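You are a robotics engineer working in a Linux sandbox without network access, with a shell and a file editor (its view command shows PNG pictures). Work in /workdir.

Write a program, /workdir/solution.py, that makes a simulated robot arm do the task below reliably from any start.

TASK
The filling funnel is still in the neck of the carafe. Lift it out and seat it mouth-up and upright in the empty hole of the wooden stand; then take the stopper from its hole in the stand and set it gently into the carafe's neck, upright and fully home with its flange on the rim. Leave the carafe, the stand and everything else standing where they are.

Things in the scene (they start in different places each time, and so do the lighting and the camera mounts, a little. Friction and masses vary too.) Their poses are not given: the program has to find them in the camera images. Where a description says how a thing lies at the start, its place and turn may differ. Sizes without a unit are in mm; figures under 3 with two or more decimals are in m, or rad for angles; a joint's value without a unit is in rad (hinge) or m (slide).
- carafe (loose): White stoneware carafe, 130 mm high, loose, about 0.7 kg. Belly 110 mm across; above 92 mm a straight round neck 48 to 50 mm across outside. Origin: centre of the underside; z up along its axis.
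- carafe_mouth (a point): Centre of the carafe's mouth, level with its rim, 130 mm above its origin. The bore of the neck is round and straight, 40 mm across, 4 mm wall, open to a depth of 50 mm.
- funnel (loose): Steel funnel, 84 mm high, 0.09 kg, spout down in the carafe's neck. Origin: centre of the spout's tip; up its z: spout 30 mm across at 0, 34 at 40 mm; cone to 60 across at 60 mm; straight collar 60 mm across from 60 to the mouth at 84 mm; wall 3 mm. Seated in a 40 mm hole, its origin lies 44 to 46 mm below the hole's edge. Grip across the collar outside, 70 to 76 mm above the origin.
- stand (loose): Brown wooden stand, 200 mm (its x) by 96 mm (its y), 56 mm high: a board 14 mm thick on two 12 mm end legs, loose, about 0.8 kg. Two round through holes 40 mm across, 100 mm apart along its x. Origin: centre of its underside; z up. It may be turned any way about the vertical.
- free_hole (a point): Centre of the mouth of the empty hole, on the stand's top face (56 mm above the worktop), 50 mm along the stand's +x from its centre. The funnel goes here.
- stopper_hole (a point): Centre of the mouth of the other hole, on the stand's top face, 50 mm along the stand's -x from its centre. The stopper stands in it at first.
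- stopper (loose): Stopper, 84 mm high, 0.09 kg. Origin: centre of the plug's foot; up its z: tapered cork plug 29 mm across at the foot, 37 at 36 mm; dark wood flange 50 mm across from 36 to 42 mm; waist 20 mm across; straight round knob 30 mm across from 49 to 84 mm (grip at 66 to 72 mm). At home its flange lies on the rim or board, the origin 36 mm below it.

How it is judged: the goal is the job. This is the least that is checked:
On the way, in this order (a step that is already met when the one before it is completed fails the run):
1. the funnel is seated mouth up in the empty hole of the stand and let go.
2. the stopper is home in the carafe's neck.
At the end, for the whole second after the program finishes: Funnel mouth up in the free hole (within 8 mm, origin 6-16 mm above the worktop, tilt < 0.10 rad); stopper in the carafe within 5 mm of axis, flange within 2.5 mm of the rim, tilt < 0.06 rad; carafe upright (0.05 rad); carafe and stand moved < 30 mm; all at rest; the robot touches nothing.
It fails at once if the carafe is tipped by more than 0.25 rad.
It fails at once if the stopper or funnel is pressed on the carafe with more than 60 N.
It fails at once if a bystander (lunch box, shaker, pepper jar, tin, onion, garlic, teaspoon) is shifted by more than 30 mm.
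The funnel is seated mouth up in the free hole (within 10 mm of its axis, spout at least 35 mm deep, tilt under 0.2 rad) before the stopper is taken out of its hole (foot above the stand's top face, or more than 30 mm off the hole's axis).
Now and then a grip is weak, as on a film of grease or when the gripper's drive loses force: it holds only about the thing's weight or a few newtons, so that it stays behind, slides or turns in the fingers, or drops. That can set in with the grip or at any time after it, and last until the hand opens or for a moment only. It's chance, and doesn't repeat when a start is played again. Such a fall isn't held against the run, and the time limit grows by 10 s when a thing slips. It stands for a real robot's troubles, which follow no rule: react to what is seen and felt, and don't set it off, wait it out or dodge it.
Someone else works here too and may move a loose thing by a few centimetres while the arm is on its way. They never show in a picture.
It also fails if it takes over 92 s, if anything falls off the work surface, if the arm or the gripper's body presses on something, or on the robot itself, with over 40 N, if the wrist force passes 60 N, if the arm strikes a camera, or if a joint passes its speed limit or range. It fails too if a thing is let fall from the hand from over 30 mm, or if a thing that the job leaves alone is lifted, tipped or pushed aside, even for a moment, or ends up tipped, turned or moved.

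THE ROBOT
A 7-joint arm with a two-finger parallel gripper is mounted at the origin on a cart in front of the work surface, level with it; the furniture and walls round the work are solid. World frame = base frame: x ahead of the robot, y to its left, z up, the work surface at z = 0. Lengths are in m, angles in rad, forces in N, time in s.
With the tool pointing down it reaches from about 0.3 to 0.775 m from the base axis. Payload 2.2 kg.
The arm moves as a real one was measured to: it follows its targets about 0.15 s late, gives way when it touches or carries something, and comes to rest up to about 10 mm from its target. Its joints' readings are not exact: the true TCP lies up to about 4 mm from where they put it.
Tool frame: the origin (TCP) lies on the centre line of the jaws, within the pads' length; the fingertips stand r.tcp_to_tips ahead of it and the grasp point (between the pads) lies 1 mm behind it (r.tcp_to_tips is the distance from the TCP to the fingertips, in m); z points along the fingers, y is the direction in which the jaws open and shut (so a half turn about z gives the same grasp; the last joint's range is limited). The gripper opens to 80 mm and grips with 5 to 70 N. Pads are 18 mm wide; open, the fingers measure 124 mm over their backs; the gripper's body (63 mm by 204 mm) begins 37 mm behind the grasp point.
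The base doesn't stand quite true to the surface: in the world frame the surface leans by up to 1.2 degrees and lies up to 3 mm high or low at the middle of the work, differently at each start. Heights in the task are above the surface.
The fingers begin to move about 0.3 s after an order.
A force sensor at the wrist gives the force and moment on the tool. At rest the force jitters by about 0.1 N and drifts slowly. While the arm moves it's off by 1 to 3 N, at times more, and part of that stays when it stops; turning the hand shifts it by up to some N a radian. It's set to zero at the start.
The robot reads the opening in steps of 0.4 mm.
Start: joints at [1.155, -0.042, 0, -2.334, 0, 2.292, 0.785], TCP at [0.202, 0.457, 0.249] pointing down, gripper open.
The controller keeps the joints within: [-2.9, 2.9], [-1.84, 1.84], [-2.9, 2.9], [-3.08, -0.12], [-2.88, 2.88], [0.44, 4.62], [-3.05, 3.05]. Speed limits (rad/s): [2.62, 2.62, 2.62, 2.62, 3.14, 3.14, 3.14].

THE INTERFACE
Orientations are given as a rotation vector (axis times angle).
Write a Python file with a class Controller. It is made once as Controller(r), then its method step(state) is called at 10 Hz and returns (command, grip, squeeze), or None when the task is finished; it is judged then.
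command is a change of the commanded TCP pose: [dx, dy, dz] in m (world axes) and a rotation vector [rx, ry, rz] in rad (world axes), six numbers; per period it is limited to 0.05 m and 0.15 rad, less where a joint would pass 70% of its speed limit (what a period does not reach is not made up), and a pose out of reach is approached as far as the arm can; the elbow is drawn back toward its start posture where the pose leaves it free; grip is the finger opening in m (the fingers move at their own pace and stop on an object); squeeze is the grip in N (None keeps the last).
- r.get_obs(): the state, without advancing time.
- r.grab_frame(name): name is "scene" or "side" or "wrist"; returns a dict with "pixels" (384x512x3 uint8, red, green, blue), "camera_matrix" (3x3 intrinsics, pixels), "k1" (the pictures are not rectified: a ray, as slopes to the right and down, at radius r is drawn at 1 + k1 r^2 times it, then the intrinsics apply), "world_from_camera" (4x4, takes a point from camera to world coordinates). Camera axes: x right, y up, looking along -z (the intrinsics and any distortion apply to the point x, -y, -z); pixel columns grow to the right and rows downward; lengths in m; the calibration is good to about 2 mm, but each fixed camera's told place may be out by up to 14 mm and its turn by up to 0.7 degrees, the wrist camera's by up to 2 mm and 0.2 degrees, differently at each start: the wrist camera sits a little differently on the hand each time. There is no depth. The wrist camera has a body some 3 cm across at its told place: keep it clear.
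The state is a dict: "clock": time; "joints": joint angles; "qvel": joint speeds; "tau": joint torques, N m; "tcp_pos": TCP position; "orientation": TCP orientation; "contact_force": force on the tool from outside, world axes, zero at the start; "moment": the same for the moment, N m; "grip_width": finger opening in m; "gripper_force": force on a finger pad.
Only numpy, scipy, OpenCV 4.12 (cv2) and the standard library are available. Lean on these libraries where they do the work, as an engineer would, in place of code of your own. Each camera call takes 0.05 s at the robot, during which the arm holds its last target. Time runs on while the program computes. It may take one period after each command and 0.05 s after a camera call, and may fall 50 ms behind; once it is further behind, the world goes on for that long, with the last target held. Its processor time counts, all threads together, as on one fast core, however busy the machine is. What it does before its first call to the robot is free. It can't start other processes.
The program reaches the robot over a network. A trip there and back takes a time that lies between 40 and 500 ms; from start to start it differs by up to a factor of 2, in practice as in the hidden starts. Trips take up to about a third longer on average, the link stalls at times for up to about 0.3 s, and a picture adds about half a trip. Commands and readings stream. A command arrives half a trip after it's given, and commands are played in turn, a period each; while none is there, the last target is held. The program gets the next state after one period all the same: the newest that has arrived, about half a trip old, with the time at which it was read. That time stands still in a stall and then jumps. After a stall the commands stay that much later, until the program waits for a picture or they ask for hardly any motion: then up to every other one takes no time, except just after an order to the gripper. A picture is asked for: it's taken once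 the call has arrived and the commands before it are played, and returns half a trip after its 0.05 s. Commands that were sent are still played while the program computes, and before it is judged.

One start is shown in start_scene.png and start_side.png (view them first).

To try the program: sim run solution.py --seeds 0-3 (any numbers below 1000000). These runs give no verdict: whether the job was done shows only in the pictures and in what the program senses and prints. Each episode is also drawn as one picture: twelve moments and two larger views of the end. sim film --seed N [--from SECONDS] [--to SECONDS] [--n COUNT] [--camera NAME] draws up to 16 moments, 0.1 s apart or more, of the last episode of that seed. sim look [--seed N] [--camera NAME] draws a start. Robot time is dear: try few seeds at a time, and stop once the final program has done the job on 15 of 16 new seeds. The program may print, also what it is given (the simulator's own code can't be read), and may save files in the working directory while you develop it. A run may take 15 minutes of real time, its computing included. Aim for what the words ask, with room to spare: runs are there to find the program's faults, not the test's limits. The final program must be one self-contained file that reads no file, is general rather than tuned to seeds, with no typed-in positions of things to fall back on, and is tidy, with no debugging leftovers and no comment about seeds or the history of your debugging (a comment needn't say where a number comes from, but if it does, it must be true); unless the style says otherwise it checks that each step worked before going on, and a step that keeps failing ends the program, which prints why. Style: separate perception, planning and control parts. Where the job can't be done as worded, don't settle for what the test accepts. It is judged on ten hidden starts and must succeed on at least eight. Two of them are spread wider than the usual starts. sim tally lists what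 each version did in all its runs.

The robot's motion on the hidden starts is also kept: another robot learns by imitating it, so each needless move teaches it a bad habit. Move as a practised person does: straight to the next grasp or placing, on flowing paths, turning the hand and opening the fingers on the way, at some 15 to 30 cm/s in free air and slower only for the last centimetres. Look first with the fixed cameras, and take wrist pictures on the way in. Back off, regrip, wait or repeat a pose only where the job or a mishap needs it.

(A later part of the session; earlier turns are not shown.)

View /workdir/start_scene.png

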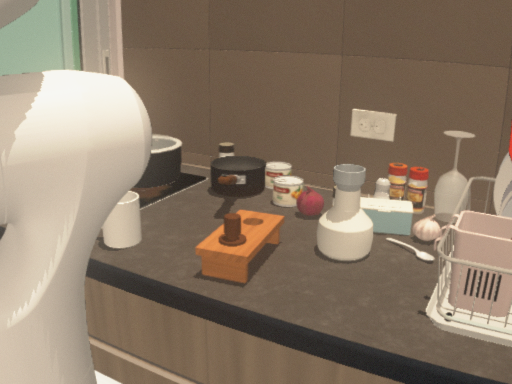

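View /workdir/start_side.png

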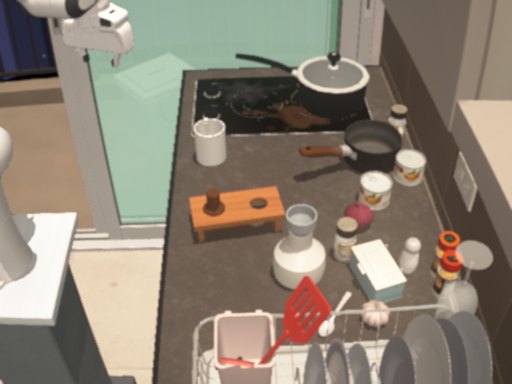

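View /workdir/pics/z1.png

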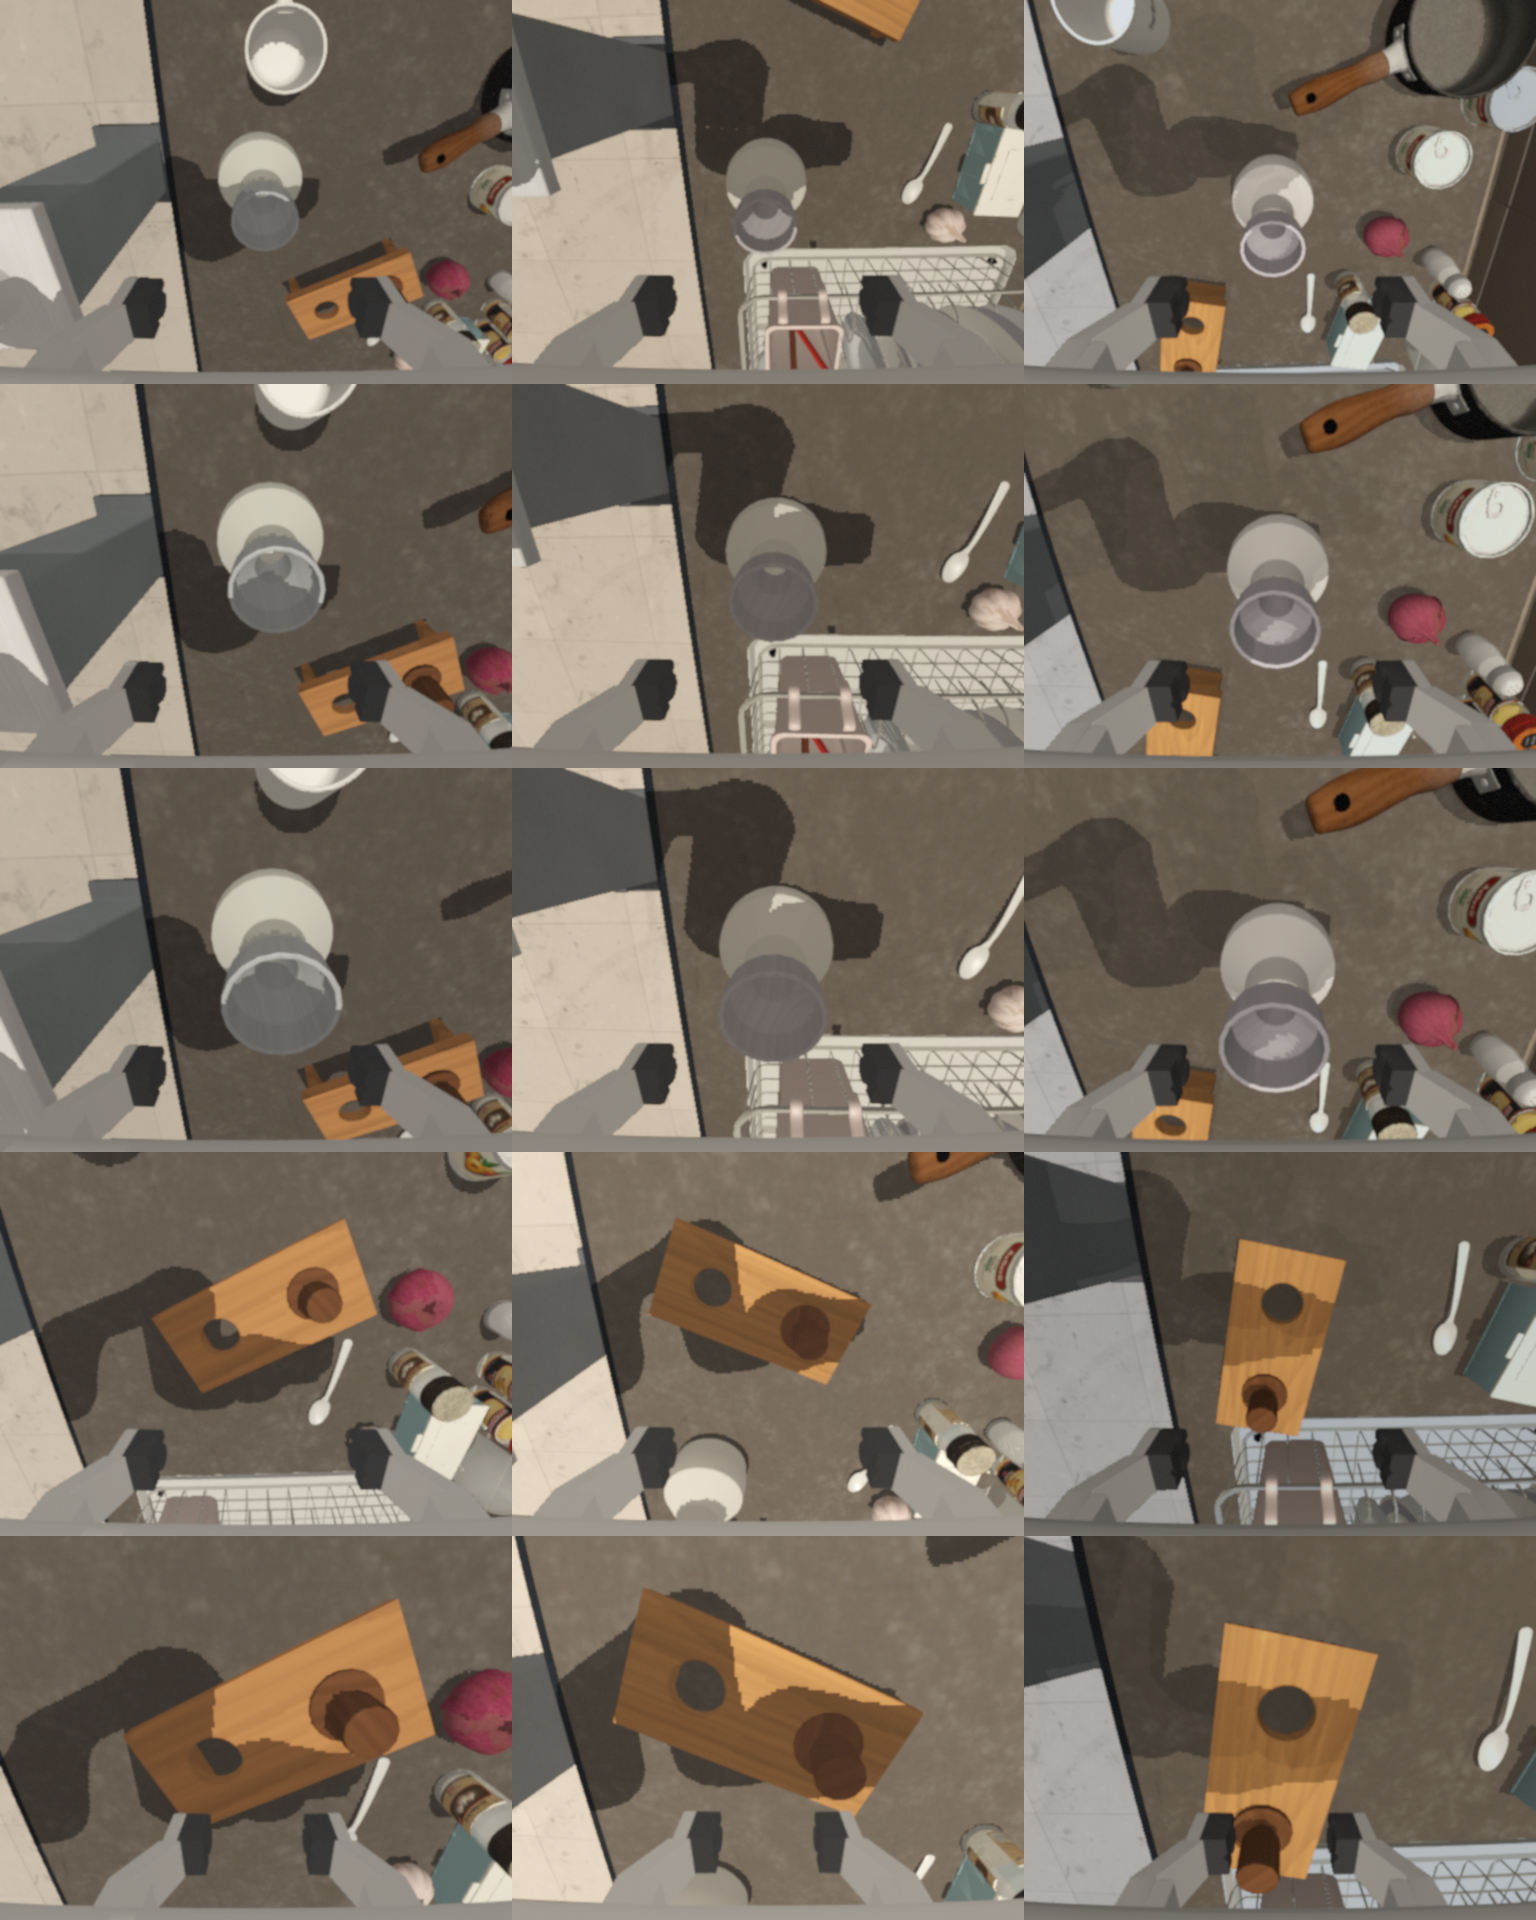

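```bash
cd /workdir; cat > dev/kin.py <<'E'
import numpy as np
from scipy.spatial.transform import Rotation as Rot
DH=[(0,.333,0),(0,0,-1),(0,.316,1),(.0825,0,1),(-.0825,.384,-1),(0,0,1),(.088,0,1)]
def fk(q,L=.2104):
    T=np.eye(4);ax=[];o=[]
    for (a,d,s),t in zip(DH,q):
        ca,sa=1-abs(s),s;c,n=np.cos(t),np.sin(t)
        T=T@np.array([[c,-n,0,a],[n*ca,c*ca,-sa,-d*sa],[n*sa,c*sa,ca,d*ca],[0,0,0,1]]);ax.append(T[:3,2]);o.append(T[:3,3])
    p=T[:3,3]+L*T[:3,2];R=T[:3,:3]@Rot.from_euler('z',-np.pi/4).as_matrix()
    ax=np.array(ax);return p,R,np.vstack([np.cross(ax,p-np.array(o)).T,ax.T])
E
cat > dev/z.py <<'E'
from cam import *
from kin import *
np.set_printoptions(suppress=True,linewidth=200,precision=1)
for s in (0,3,6):
    d=pickle.load(open(f'data/hover_{s}.pkl','rb'));L=d['log']
    st=L[50][0];p,R,J=fk(st['joints']);print((p-st['tcp_pos'])*1e3,(Rot.from_matrix(R)*Rot.from_rotvec(st['orientation']).inv()).as_rotvec()*1e3)
    print('maxF',max((np.linalg.norm(l[0]['contact_force']),l[0]['clock']) for l in L))
    for i in (29,46,60,80,95,110,125,138,168,186):
        st,pc,Rc,g=L[i];p,R,J=fk(st['joints']);e=np.r_[st['tcp_pos']-pc,(Rot.from_rotvec(st['orientation'])*Rot.from_rotvec(Rc).inv()).as_rotvec()]
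        k=[0,1,3,4,5,6];print(i,e*1e3,np.linalg.solve(J[:,k],e)*1e3,st['joints']*1e3)
    for tag,f,s0,s1 in d['pics']:
        T=np.array(f['world_from_camera']);R=Rot.from_rotvec(s1['orientation']).as_matrix()
        print(tag,s0['clock'],s1['clock'],R.T@(T[:3,3]-s1['tcp_pos'])*1e3,Rot.from_matrix(R.T@T[:3,:3]).as_rotvec()*1e3,abs(s1['qvel']).max())
E
python3 dev/z.py
```

```text
[0.  0.  0.8] [0. 0. 0.]
maxF (np.float64(3.0872303164539945), 16.3917)
29 [ -0.9  -1.2  -0.5  -1.  -24.1 -11.4] [  3.  -14.4 -24.2 -18.5  31.2  24.4] [  705.1    46.8  -242.  -2090.8    -0.7  2157.3  -310.2]
46 [ -2.2  -1.5   3.2 -19.8  11.8  -9.5] [  2.4  -3.3   9.4 -18.  -31.4  23.3] [  556.9    90.2  -158.8 -2189.6     0.9  2260.1  -377.8]
60 [ -4.5  -1.7   0.1 -19.9  11.2  -8.7] [  3.5  -5.1  -2.4 -20.  -20.9  26.1] [  499.2   145.3  -100.6 -2220.2     1.   2346.7  -377.8]
80 [ -3.5  -2.2   2.  -11.5   7.3 -12.3] [  0.6  -9.5  -4.1 -11.6 -16.7  20.9] [  453.1   145.3   -58.3 -2215.2     1.   2349.1  -378.5]
95 [ -1.4  -0.2   1.  -10.1  10.5  -8.1] [  1.8   0.2   6.9  -7.1 -20.4  15. ] [  439.3   145.3   -40.2 -2217.5     0.9  2349.1  -378.5]
110 [-2.7  0.9  1.  -8.7 11.2 -2.3] [  4.3  -1.7   4.1  -5.  -19.6  10.1] [  434.3   145.3   -29.2 -2217.5     0.9  2349.1  -378.4]
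125 [-1.4 -0.2 -1.  -8.4 11.3 -8.6] [  1.4   3.7   5.6  -4.3 -15.6  13. ] [  425.8   145.3   -27.  -2217.5     0.9  2349.1  -378.4]
138 [  2.2   4.8 -19.4   2.5 -11.9  -8.7] [  7.1  37.  -10.8  -2.2  59.7  17.5] [  423.    126.5   -24.4 -2206.5     1.   2344.9  -378.4]
168 [-6.   0.6 37.3 -8.4 22.  -9.9] [  2.3 -60.3  15.5 -18.4 -97.6  23.6] [   83.2   453.    -80.6 -1809.3    34.6  2238.5  -786.9]
Traceback (most recent call last):
  File "/workdir/dev/z.py", line 9, in <module>
    st,pc,Rc,g=L[i];p,R,J=fk(st['joints']);e=np.r_[st['tcp_pos']-pc,(Rot.from_rotvec(st['orientation'])*Rot.from_rotvec(Rc).inv()).as_rotvec()]
               ~^^^
IndexError: list index out of range
```

```bash
cd /workdir; cat > dev/z.py <<'E'
from cam import *
from kin import *
np.set_printoptions(suppress=True,linewidth=200,precision=1)
for s in (0,3,6):
    d=pickle.load(open(f'data/hover_{s}.pkl','rb'));L=d['log']
    print('maxF',max((np.linalg.norm(l[0]['contact_force']),l[0]['clock']) for l in L))
    for tag,f,s0,s1 in d['pics']:
        T=np.array(f['world_from_camera']);R=Rot.from_rotvec(s1['orientation']).as_matrix()
        print(tag,s0['clock'],s1['clock'],R.T@(T[:3,3]-s1['tcp_pos'])*1e3,Rot.from_matrix(R.T@T[:3,:3]).as_rotvec()*1e3,abs(s1['qvel']).max().round(2))
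d=pickle.load(open(f'data/hover_3.pkl','rb'))
cv2.imwrite('pics/z1.png',np.vstack([np.hstack([cv2.resize(d['pics'][i][1]['pixels'][90:384,60:460,::-1],None,fx=2.4,fy=2.4,interpolation=cv2.INTER_CUBIC) for i in k]) for k in((2,4),(5,7))]))
E
python3 dev/z.py
```

View /workdir/pics/z1.png

```text
maxF (np.float64(3.0872303164539945), 16.3917)
m 2.6167 2.85 [ 81.5  -3.4 -84.1] [2007.8 2024.2  383.6] 0.09
c30 3.6417 3.8833 [ 79.6  -0.  -84.1] [2014.6 2015.   385.3] 0.07
m 4.6833 4.925 [ 82.3   0.2 -88.4] [2014.3 2015.7  388.2] 0.08
c24 5.7333 5.95 [ 79.7  -0.  -84.1] [2014.7 2014.9  385.4] 0.05
c20 7.3583 7.5917 [ 79.7  -0.  -84.1] [2014.7 2014.9  385.4] 0.03
m 16.9 17.1417 [ 84.3  -4.8 -85.3] [2012.7 2016.   382.1] 0.16
s23 17.9417 18.1917 [ 79.6  -0.1 -84. ] [2014.1 2014.4  386.6] 0.03
s15 19.9833 20.225 [ 79.7  -0.  -84.1] [2014.6 2014.6  385.9] 0.01
maxF (np.float64(3.6885718887680823), 1.6917)
m 2.5833 2.85 [ 86.1  -4.9 -85.2] [2004.8 2025.2  378.7] 0.2
c30 3.65 3.9 [ 79.7  -0.  -84.2] [2015.1 2015.3  384.6] 0.15
m 4.7083 4.95 [ 82.7  -0.9 -89.6] [2014.3 2016.1  384.9] 0.14
c24 5.75 5.975 [ 79.7  -0.  -84.2] [2014.9 2015.1  385.4] 0.1
c20 7.3167 7.6667 [ 79.7  -0.  -84.2] [2014.9 2015.   385.6] 0.05
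m 16.9833 17.2667 [ 73.8  -3.9 -85.4] [2014.7 2012.6  381.4] 0.08
s23 18.0667 18.3167 [ 79.7  -0.1 -84.3] [2015.7 2015.8  384.5] 0.04
s15 20.1167 20.3583 [ 79.7  -0.  -84.2] [2015.3 2015.7  384.8] 0.02
maxF (np.float64(4.517007056714567), 1.2833)
m 2.4833 2.8167 [ 81.4  -6.1 -84.6] [2005.7 2022.2  382.1] 0.3
c30 3.6167 3.825 [ 79.7  -0.1 -84.1] [2012.1 2015.7  386.6] 0.06
m 4.625 4.8083 [ 82.3   0.1 -88.3] [2014.5 2015.4  387.6] 0.08
c24 5.6 5.7917 [ 79.7   0.  -84.2] [2013.9 2016.2  385.5] 0.04
c20 7.2 7.3917 [ 79.7   0.  -84.2] [2014.3 2015.9  385.5] 0.02
m 16.6833 17.05 [ 83.9   3.5 -84.2] [2014.2 2016.8  388.2] 0.11
s23 17.85 18.125 [ 79.7  -0.  -84.1] [2014.9 2014.9  385.6] 0.03
s15 19.925 20.1083 [ 79.6  -0.  -84.1] [2014.8 2015.   385.7] 0.02
```

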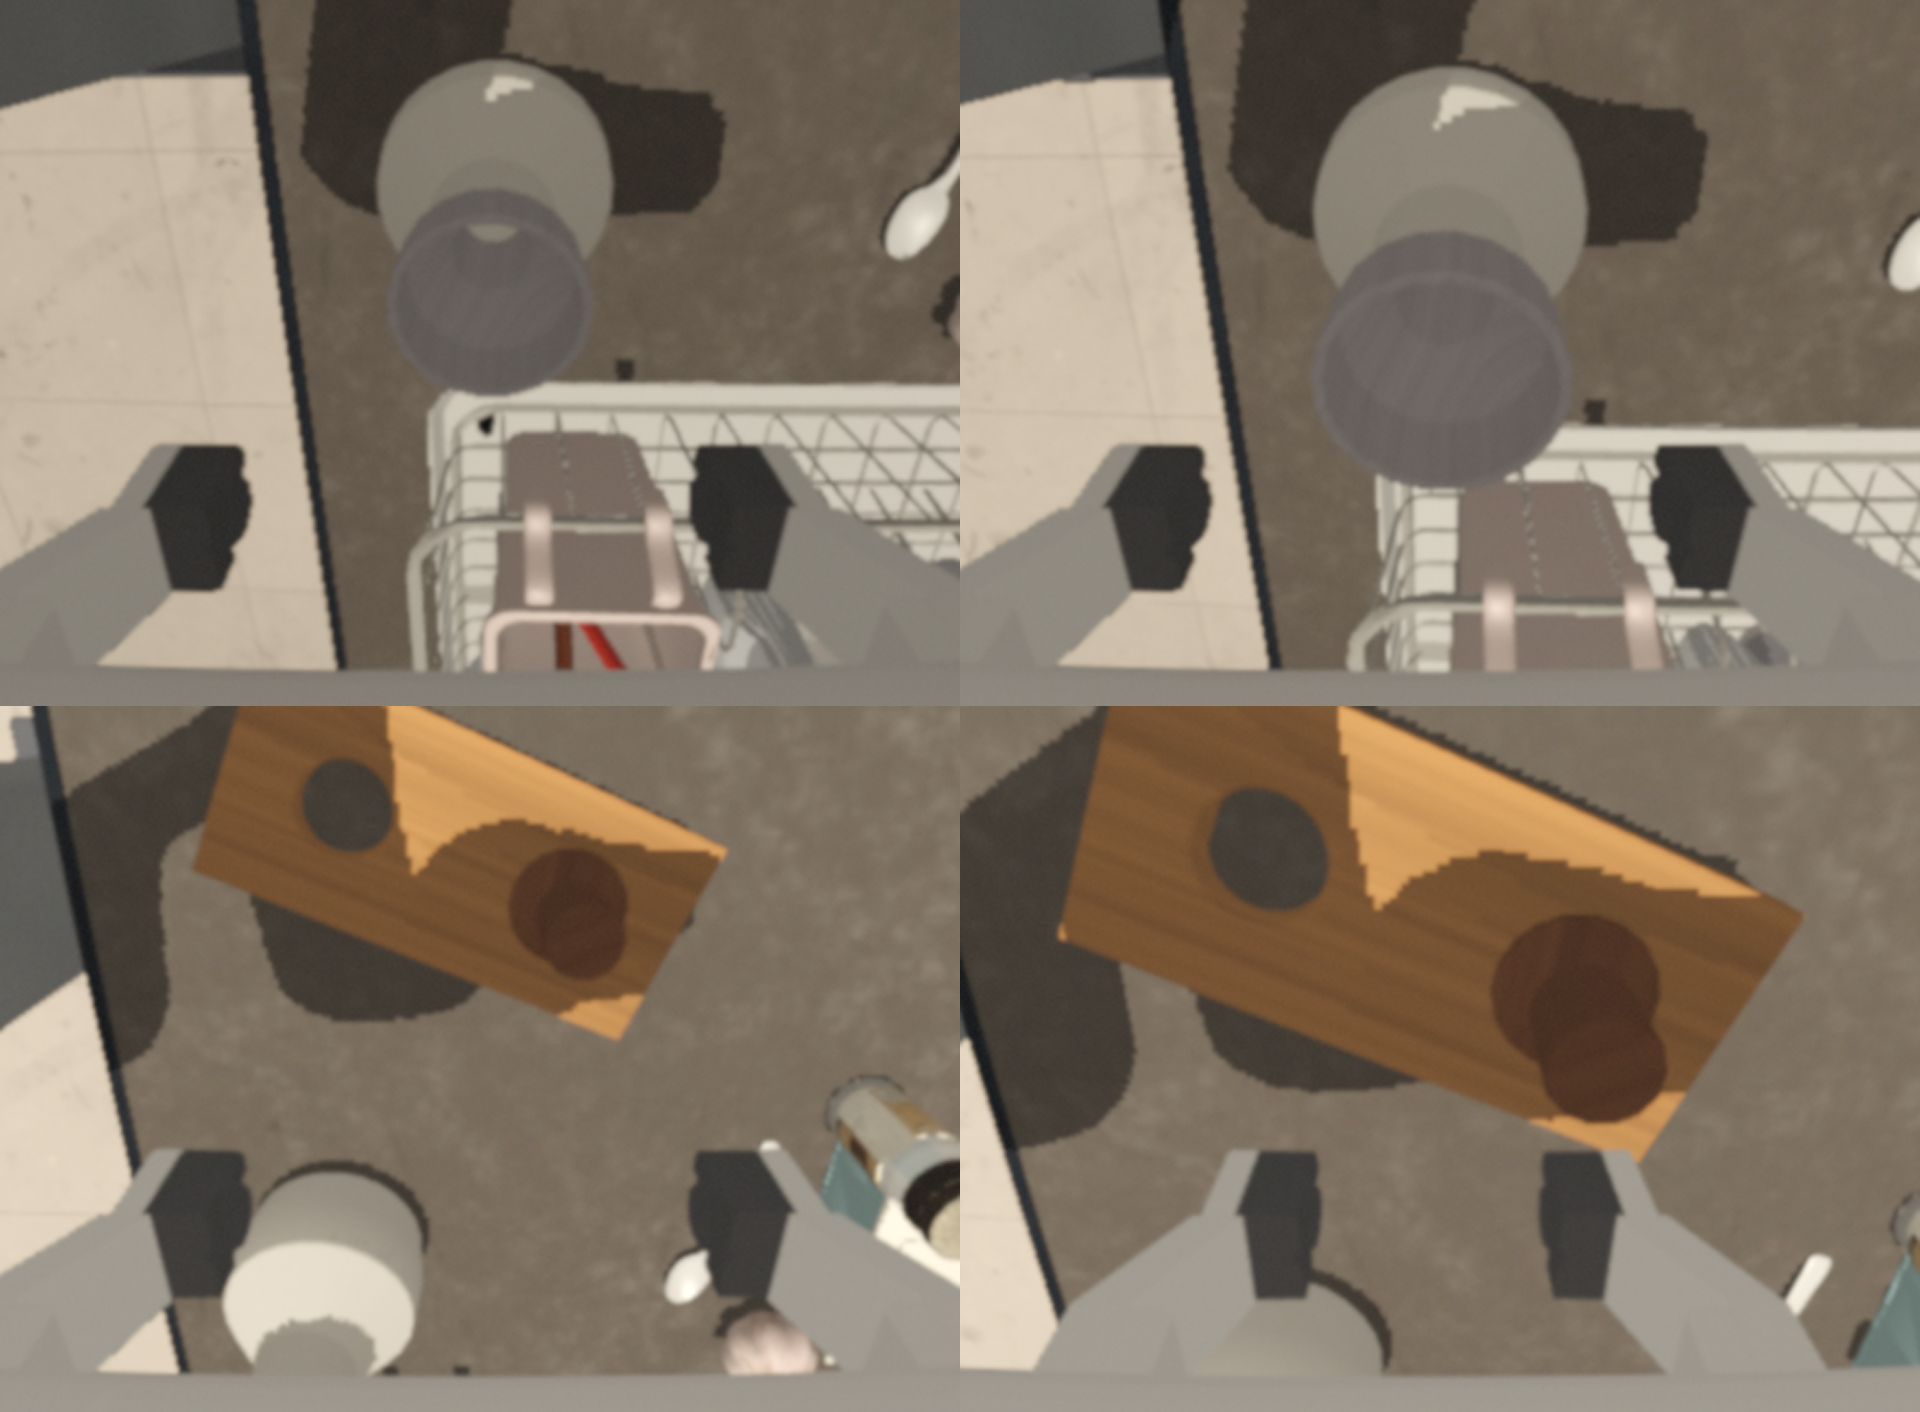

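```bash
cd /workdir; mkdir -p src; cat > src/a_geom.py <<'E'
"""Move the funnel from the carafe to the stand, then stop the carafe with the stopper.

Parts, in order: geometry (shapes of the things), perception (poses from
pictures), planning (hand poses and paths), control (driving the arm), and the
task, which strings them together and checks every step.
"""
from collections import deque, namedtuple

import cv2
import numpy as np
from scipy.spatial.transform import Rotation

cv2.setNumThreads(1)

MM = 1e-3
PERIOD = 0.1
UP = np.array([0.0, 0.0, 1.0])


# ------------------------------------------------------------------ geometry

def pose(position=(0, 0, 0), turn=(0, 0, 0)):
    """A 4x4 pose from a position and a rotation vector."""
    T = np.eye(4)
    T[:3, :3] = cv2.Rodrigues(np.array(turn, float))[0]
    T[:3, 3] = position
    return T


def carry(T, points):
    return np.asarray(points) @ T[:3, :3].T + T[:3, 3]


def inverse(T):
    return np.linalg.inv(T)


def unit(v):
    return v / np.maximum(np.linalg.norm(v, axis=-1, keepdims=True), 1e-12)


def nudge(T, step):
    """Shift a pose by step[:3] and turn it about its origin by step[3:] (world axes)."""
    out = pose(T[:3, 3] + step[:3], step[3:])
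    out[:3, :3] = out[:3, :3] @ T[:3, :3]
    return out


def difference(A, B):
    """The step that nudges pose B onto pose A."""
    return np.r_[A[:3, 3] - B[:3, 3], Rotation.from_matrix(A[:3, :3] @ B[:3, :3].T).as_rotvec()]


def raised(T, height):
    return pose(height * UP) @ T


def tilt(T):
    return np.arccos(np.clip(T[2, 2], -1, 1))


def ramp(value, zero, one):
    return np.clip((value - zero) / (one - zero), 0, 1)


class Lathe:
    """A solid of revolution, from its cross-section: (radius, height) in mm, anticlockwise."""

    SPACING = 3.5 * MM

    def __init__(self, section):
        self.section = np.array(section, float) * MM
        self.radius, self.height = self.section.max(0)
        self.centre = UP * self.height / 2
        self.reach = np.hypot(self.radius, self.height / 2)
        self.grid = np.zeros((int(self.height * 4000) + 5, int(self.radius * 4000) + 5), np.uint8)
        cv2.fillPoly(self.grid, [np.round(self.section * 4000 + [0, 2]).astype(np.int32)], 1)
        self.grid = cv2.erode(self.grid, np.ones((3, 3), np.uint8))

    def contains(self, points):
        row = np.clip((points[..., 2] * 4000 + 2.5).astype(int), 0, self.grid.shape[0] - 1)
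        col = (np.hypot(points[..., 0], points[..., 1]) * 4000 + 0.5).astype(int)
        return self.grid[row, np.minimum(col, self.grid.shape[1] - 1)] > 0

    def edges(self, eye):
        """Points, tangents and weights of the silhouettes and creases that face the eye."""
        along = np.roll(self.section, -1, 0) - self.section
        normals = unit(along[:, ::-1] * [1, -1])
        eye_radius, bearing = np.hypot(eye[0], eye[1]) + 1e-9, np.arctan2(eye[1], eye[0])
        found = []
        for i, (r, z) in enumerate(self.section):
            if r > 0:
                angle = np.linspace(0, 2 * np.pi, int(2 * np.pi * r / self.SPACING), endpoint=False)
                out = np.c_[np.cos(angle), np.sin(angle), 0 * angle]
                points = r * out + z * UP
                sight = unit(eye - points)
                a, b = (n[0] * (sight * out).sum(1) + n[1] * sight[:, 2] for n in normals[[i - 1, i]])
                sharp = normals[i - 1] @ normals[i] < 0.5
                convex = normals[i - 1] @ along[i] < 0
                weight = np.where(a * b < 0, 1.0 * convex, 0.4 * sharp * (np.minimum(a, b) > 0.2))
                found.append(np.c_[points, np.cross(UP, out), weight])
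            (dr, dz), (nr, nz) = along[i], normals[i]
            cosine = (r - nz / nr * (eye[2] - z)) / eye_radius if nr > 0.05 else 2
            if abs(cosine) < 1:
                count = max(1, int(np.hypot(dr, dz) / self.SPACING))
                share = (np.arange(count)[:, None] + 0.5) / count
                for angle in bearing + np.arccos(cosine) * np.array([-1, 1]):
                    out = np.array([np.cos(angle), np.sin(angle), 0])
                    line = dr * out + dz * UP
                    found.append(np.c_[r * out + z * UP + share * line,
                                       np.tile(np.r_[unit(line), 1], (count, 1))])
        found = np.vstack(found)
        return found[found[:, 6] > 0]


class Board:
    """The stand's board with its two holes."""

    HALF = np.array([100, 48]) * MM
    TOP, UNDERSIDE = 56 * MM, 42 * MM
    HOLE_X, HOLE_RADIUS = 50 * MM, 20 * MM
    centre, reach = 49 * MM * UP, 112 * MM

    def contains(self, points):
        x, y, z = np.abs(points[..., 0]), np.abs(points[..., 1]), points[..., 2]
        skin = 0.3 * MM
        return ((x < self.HALF[0] - skin) & (y < self.HALF[1] - skin)
                & (z < self.TOP - skin) & (z > self.UNDERSIDE + skin)
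                & (np.hypot(x - self.HOLE_X, y) > self.HOLE_RADIUS + skin))

    def edges(self, eye):
        rim, outward = [], []
        for axis, count in ((0, 14), (1, 30)):
            for sign in (-1, 1):
                points, normal = np.zeros((count, 3)), np.zeros((count, 3))
                points[:, axis], normal[:, axis] = sign * self.HALF[axis], sign
                points[:, 1 - axis] = np.linspace(-0.92, 0.92, count) * self.HALF[1 - axis]
                rim.append(points)
                outward.append(normal)
        angle = np.linspace(0, 2 * np.pi, 32, endpoint=False)
        ring = np.c_[np.cos(angle), np.sin(angle), 0 * angle]
        rim = np.vstack(rim + [self.HOLE_RADIUS * ring + [self.HOLE_X, 0, 0]])
        outward = np.vstack(outward + [-ring])
        wall_seen = ((eye - rim) * outward).sum(1) > 0
        rim[:, 2] = np.where(wall_seen, self.UNDERSIDE, self.TOP)
        return np.c_[rim, np.cross(UP, outward), np.ones(len(rim))]


class Block:
    """A box that hides what is behind it but offers no edges to fit."""

    def __init__(self, low, high):
        self.centre = (np.array(low) + high) / 2
        self.half = np.abs(np.array(high) - low) / 2
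        self.reach = np.linalg.norm(self.half)

    def contains(self, points):
        return (np.abs(points - self.centre) < self.half).all(-1)


FUNNEL = Lathe([(12, 0), (15, 0), (17, 40), (30, 60), (30, 84), (27, 84), (27, 60), (14, 40)])
STOPPER = Lathe([(0, 0), (14.5, 0), (18.5, 36), (25, 36), (25, 42), (10, 42), (10, 49),
                 (15, 49), (15, 84), (0, 84)])
CARAFE = Lathe([(0, 0), (48, 0), (55, 20), (55, 55), (25, 92), (24, 130), (20, 130), (20, 80), (0, 80)])
BOARD = Board()

# Poses of the two loose parts when seated, in the frame of what holds them.
FUNNEL_IN_CARAFE = pose((0, 0, (130 - 45) * MM))
FUNNEL_IN_STAND = pose((Board.HOLE_X, 0, Board.TOP - 45 * MM))
STOPPER_IN_CARAFE = pose((0, 0, (130 - 36) * MM))
STOPPER_IN_STAND = pose((-Board.HOLE_X, 0, Board.TOP - 36 * MM))

# A model is a list of (shape, pose in the model's frame).
BARE_CARAFE = [(CARAFE, pose())]
CARAFE_WITH_FUNNEL = BARE_CARAFE + [(FUNNEL, FUNNEL_IN_CARAFE)]
BARE_STAND = [(BOARD, pose())]
STAND_WITH_STOPPER = BARE_STAND + [(STOPPER, STOPPER_IN_STAND)]


def placed(model, T):
    return [(shape, T @ offset) for shape, offset in model]


def hand_model(opening):
    """The fingers and the gripper's body, a little oversize, in the tool frame."""
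    blocks = [Block((-0.033, -0.104, -0.1), (0.033, 0.104, -0.036))]
    for side in (-1, 1):
        inner = opening / 2 - 2 * MM
        blocks.append(Block((-0.010, side * inner, -0.012), (0.010, side * (inner + 0.018), 0.009)))
        blocks.append(Block((-0.012, side * (inner + 0.005), -0.04), (0.012, side * (inner + 0.028), -0.01)))
    return [(block, pose()) for block in blocks]


def hidden(points, eye, bodies):
    """Which of the points are screened from the eye by one of the placed bodies."""
    result = np.zeros(len(points), bool)
    for shape, T in bodies:
        back = inverse(T)
        start = carry(back, points)
        ray = unit(carry(back, eye) - start)
        nearest = ((shape.centre - start) * ray).sum(1)
        miss = np.linalg.norm(start + nearest[:, None] * ray - shape.centre, axis=1)
        near = np.flatnonzero(~result & (miss < shape.reach) & (nearest > -shape.reach))
        steps = np.arange(-shape.reach, shape.reach, 2 * MM if isinstance(shape, Lathe) else 4 * MM)
        travel = np.maximum(nearest[near, None] + steps, 1.5 * MM)
        result[near] = shape.contains(start[near, None] + travel[..., None] * ray[near, None]).any(1)
    return result

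E
cat > src/b_perc.py <<'E'

# ---------------------------------------------------------------- perception

Outline = namedtuple("Outline", "points tangents weights")
Fit = namedtuple("Fit", "pose support")  # support: share of the visible outline found in the picture


def sample(image, pixels):
    """Bilinear lookup at an (n, m, 2) array of pixel positions; zero outside the image."""
    return cv2.remap(image, pixels.astype(np.float32), None, cv2.INTER_LINEAR)


class Picture:
    """One camera frame with its calibration and the edge maps derived from it."""

    # Log colour to (brightness, red-blue, green-magenta); brightness counts little, as shadows are hard.
    CHANNELS = np.array([[0.07, 0.07, 0.07], [0.71, 0, -0.71], [-0.6, 1.2, -0.6]], np.float32)

    def __init__(self, frame):
        self.rgb = frame["pixels"].astype(np.float32)
        self.matrix, self.k1 = np.array(frame["camera_matrix"]), frame["k1"]
        self.pose = np.array(frame["world_from_camera"])
        self.axes, self.eye = self.pose[:3, :3] * [1, -1, -1], self.pose[:3, 3]
        self.focal = self.matrix[0, 0]
        self.size = np.array(self.rgb.shape[1::-1])
        self._directions = None

    def project(self, points):
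        local = (points - self.eye) @ self.axes
        slope = local[..., :2] / np.maximum(local[..., 2:], 1e-3)
        fold = -1 / (3 * min(self.k1, -1e-3))  # beyond it the lens model folds back
        radius2 = np.minimum(slope[..., :1] ** 2 + slope[..., 1:] ** 2, fold)
        return slope * (1 + self.k1 * radius2) * self.matrix.diagonal()[:2] + self.matrix[:2, 2]

    def shows(self, pixels, margin=4):
        return ((pixels > margin) & (pixels < self.size - 1 - margin)).all(-1)

    def normals(self, outline):
        """Pixel positions of the outline's points and the unit normals there."""
        pixels = self.project(outline.points)
        along = unit(self.project(outline.points + 0.1 * MM * outline.tangents) - pixels)
        return pixels, along[:, ::-1] * [1, -1]

    def directions(self):
        """Edge direction at every pixel as a double-angle vector, fading out where there is no edge."""
        if self._directions is None:
            tone = cv2.transform(cv2.log(cv2.GaussianBlur(self.rgb, (0, 0), 1.0) + 12), self.CHANNELS)
            dx, dy = (cv2.Sobel(tone, -1, *order, scale=0.125) for order in ((1, 0), (0, 1)))
            xx, yy, xy = (cv2.transform(m, np.ones((1, 3))) for m in (dx * dx, dy * dy, dx * dy))
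            total = xx + yy + 0.009 ** 2
            self._directions = cv2.GaussianBlur(cv2.merge([(xx - yy) / total, 2 * xy / total]), (0, 0), 1.0)
        return self._directions

    def nearest_edges(self, pixels, normals, span):
        """Signed distance along each normal to the likeliest edge within span, and its clarity (0..1)."""
        offsets = np.arange(-span - 1.5, span + 1.6, 0.5)
        line = pixels[:, None] + offsets[:, None] * normals[:, None]
        aside = normals[:, None, ::-1] * [1, -1]
        colour = sum(sample(self.rgb, line + k * aside) for k in (-1.5, -0.5, 0.5, 1.5)) / 4
        change = colour[:, 4:] - colour[:, :-4]
        contrast = np.linalg.norm(change / (colour[:, 2:-2] + 12) @ self.CHANNELS.T, axis=2)[:, 1:-1]
        slope = np.linalg.norm(change, axis=2)
        before, here, after = slope[:, :-2], slope[:, 1:-1], slope[:, 2:]
        clarity = np.maximum(ramp(contrast, 0.012, 0.04), ramp(here, 3.5, 12)) * (here >= before) * (here > after)
        offsets = offsets[3:-3]
        best = (clarity * np.sqrt(contrast) * np.exp(-1.5 * (offsets / span) ** 2)).argmax(1)
        pick = np.arange(len(pixels)), best
        bend = np.minimum(before[pick] - 2 * here[pick] + after[pick], -1e-6)
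        fraction = np.clip(0.5 * (before[pick] - after[pick]) / bend, -0.5, 0.5)
        return offsets[best] + 0.5 * fraction, clarity[pick]


def outline_of(picture, bodies, screens=()):
    """The edges of the placed bodies that the picture shows, given what may screen them."""
    rows = []
    for shape, T in bodies:
        edges = shape.edges(carry(inverse(T), picture.eye))
        rows.append(np.c_[carry(T, edges[:, :3]), edges[:, 3:6] @ T[:3, :3].T, edges[:, 6]])
    rows = np.vstack(rows)
    rows = rows[picture.shows(picture.project(rows[:, :3]))]
    rows = rows[~hidden(rows[:, :3], picture.eye, [*bodies, *screens])]
    return Outline(rows[:, :3], rows[:, 3:6], rows[:, 6])


def match(picture, model, T, shifts, screens=()):
    """Try the model at pose T under each of the shifts; the best pose and its edge score."""
    outline = outline_of(picture, placed(model, T), screens)
    if len(outline.points) < 12:
        return Fit(T, 0.0)
    outline = Outline(*(field[::1 + len(field) // 90] for field in outline))
    nx, ny = picture.normals(outline)[1].T
    wanted = np.c_[nx * nx - ny * ny, 2 * nx * ny] * outline.weights[:, None] / outline.weights.sum()
    seen = sample(picture.directions(), picture.project(outline.points + shifts[:, None]))
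    scores = seen.reshape(len(shifts), -1) @ wanted.ravel()
    return Fit(pose(shifts[scores.argmax()]) @ T, scores.max())


def level_shifts(span, step):
    ticks = step * np.arange(-round(span / step), round(span / step) + 1)
    shifts = np.stack(np.meshgrid(ticks, ticks, 0.0), -1).reshape(-1, 3)
    return shifts[np.linalg.norm(shifts, axis=1) <= span + step / 2]


def refine(picture, model, start, sigma, screens=(), frame=np.eye(3), spans=(5, 3, 2)):
    """Fit the model's edges to the picture by reweighted least squares.

    sigma is how far the pose may be from start: three shifts and three turns along frame's axes.
    """
    scale = np.kron(np.eye(2), frame) * sigma
    T, moved, support = start, np.zeros(6), 0.0
    outline = None
    for stage, span in enumerate(spans):
        if stage < 2:
            outline = outline_of(picture, placed(model, T), screens)
            if len(outline.points) < 12:
                return Fit(T, 0.0)
        pixels, normals = picture.normals(outline)
        gaps, clarity = picture.nearest_edges(pixels, normals, span)
        pull = np.stack([((picture.project(outline.points + 0.1 * MM * axis) - pixels) * normals).sum(1)
                         for axis in np.eye(3)], 1) / (0.1 * MM)
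        jacobian = np.c_[pull, np.cross(outline.points - T[:3, 3], pull)] @ scale
        step = np.zeros(6)
        for tolerance in np.geomspace(span / 1.5, span / 5, 6):
            weight = outline.weights * clarity / (1 + ((gaps - jacobian @ step) / tolerance) ** 2) ** 2
            weighted = jacobian.T * weight
            step = np.linalg.solve(weighted @ jacobian + np.eye(6), weighted @ gaps - moved)
        moved += step
        found = np.abs(gaps - jacobian @ step) < 1.0
        support = np.average(found * np.minimum(1, 2 * clarity), weights=outline.weights)
        previous, T = T, nudge(T, scale @ step)
        change = T @ inverse(previous)
        outline = Outline(carry(change, outline.points), outline.tangents @ change[:3, :3].T, outline.weights)
    return Fit(T, support)

E
cat > dev/lib.py <<'E'
import glob,pickle,time,sys
for f in sorted(glob.glob('/workdir/src/*.py')): exec(compile(open(f).read(),f,'exec'))
np.set_printoptions(suppress=True,linewidth=200,precision=1)
def draw(pic,bodies,screens=(),z=3,im=None,col=(0,255,0)):
    if im is None: im=cv2.resize(pic.rgb[:,:,::-1].astype(np.uint8),None,fx=z,fy=z,interpolation=cv2.INTER_CUBIC)
    o=outline_of(pic,bodies,screens)
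    for p,w in zip(pic.project(o.points),o.weights):
        cv2.circle(im,tuple(((p+.5)*z*16-8).round().astype(int).tolist()),16,col if w==1 else (255,255,0),-1,cv2.LINE_AA,4)
    return im
E
cat > dev/z.py <<'E'
from lib import *
ims=[]
for s in (0,3,6):
    d=pickle.load(open(f'data/hover_{s}.pkl','rb'));st,c=d['c']
    for tag,f,s0,s1 in d['pics'][:5]:
        t=time.time();p=Picture(f);m=match(p,CARAFE_WITH_FUNNEL,pose((*c,0)),level_shifts(.05,.003));t1=time.time()
        r=refine(p,CARAFE_WITH_FUNNEL,m.pose,np.array([.005,.005,.005,.01,.01,0]));t2=time.time()
        r2=refine(p,[(FUNNEL,pose((0,0,-.073)))],r.pose@FUNNEL_IN_CARAFE@pose((0,0,.073)),np.array([.005,.005,.005,.01,.01,0]))
        print(s,tag,m.pose[:3,3]*1e3,round(m.support,2),r.pose[:3,3]*1e3,r.pose[:2,2]*1e3,round(r.support,2),r2.pose[:3,3]*1e3-[0,0,158],r2.pose[:2,2]*1e3,round(r2.support,2),round(t1-t,3),round(t2-t1,3))
        if tag in('c30','c20'):ims.append(draw(p,placed(CARAFE_WITH_FUNNEL,r.pose),z=4)[360:1340,700:1340])
cv2.imwrite('pics/z1.png',np.vstack([np.hstack(ims[::2]),np.hstack(ims[1::2])]))
E
python3 dev/z.py
```

View /workdir/pics/z1.png

```text
0 m [509. 213.   0.] 0.66 [509.2 216.6   4.1] [-0.7 -6.6] 0.83 [509.  215.8   4.6] [-2.6 -6.9] 0.79 0.019 0.012
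0 c30 [509. 213.   0.] 0.64 [509.  216.5   3.9] [ 0.6 -7.4] 0.82 [509.1 215.6   4.4] [-0.1 -7.5] 0.74 0.015 0.011
0 m [509. 216.   0.] 0.62 [509.  217.5   5.2] [ 1.1 -9. ] 0.84 [509.2 216.1   5.2] [ 0.9 -9. ] 0.89 0.014 0.011
0 c24 [509. 216.   0.] 0.61 [509.2 217.5   5.2] [-0.1 -9.1] 0.83 [509.2 216.    5.2] [ 0.5 -8.6] 0.92 0.014 0.011
0 c20 [509. 216.   0.] 0.57 [509.3 217.1   3.2] [-5.3  2.3] 0.59 [507.8 218.5   7.3] [-8.   8.4] 0.34 0.015 0.011
3 m [ 500. -123.    0.] 0.58 [ 500.1 -123.5   -4.9] [-14.3  -6.6] 0.83 [ 497.8 -124.7   -5.2] [-14.4  -4.8] 0.69 0.016 0.011
3 c30 [ 500. -123.    0.] 0.56 [ 500.2 -123.7   -5. ] [-14.9  -6. ] 0.81 [ 497.7 -124.9   -5.5] [-15.4  -4.7] 0.69 0.015 0.011
3 m [ 500. -123.    0.] 0.52 [ 499.4 -124.4   -5.2] [-9.8 -1.1] 0.75 [ 497.9 -124.6   -5.4] [-12.3  -0.6] 0.84 0.015 0.011
3 c24 [ 500. -123.    0.] 0.49 [ 499.5 -124.4   -5.2] [-10.4  -1.2] 0.74 [ 497.8 -124.6   -5.4] [-12.7  -0.1] 0.81 0.016 0.012
3 c20 [ 500. -123.    0.] 0.45 [ 499.8 -124.6   -5. ] [-12.1  -1.4] 0.75 [ 497.8 -124.9   -5.2] [-12.6  -0.5] 0.78 0.012 0.011
6 m [671. 119.   0.] 0.72 [669.8 121.8   3.2] [12.9 -2.1] 0.82 [672.  121.7   3.5] [12.   0.8] 0.79 0.014 0.01
6 c30 [671. 119.   0.] 0.76 [670.  121.7   3.2] [11.8 -2.2] 0.82 [672.  121.7   3.8] [11.8 -0.1] 0.76 0.013 0.011
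6 m [671. 119.   0.] 0.67 [669.7 121.8   3.5] [13.9  1.5] 0.85 [671.9 122.    3.6] [13.3  5.8] 0.88 0.013 0.01
6 c24 [671. 119.   0.] 0.66 [669.8 121.6   3.4] [13.3  1.1] 0.84 [671.9 121.7   3.3] [12.  7.] 0.87 0.013 0.011
6 c20 [671. 119.   0.] 0.65 [670.2 121.6   3.7] [11.5  1.6] 0.84 [672.  121.7   3.6] [10.3  5. ] 0.83 0.014 0.011
```

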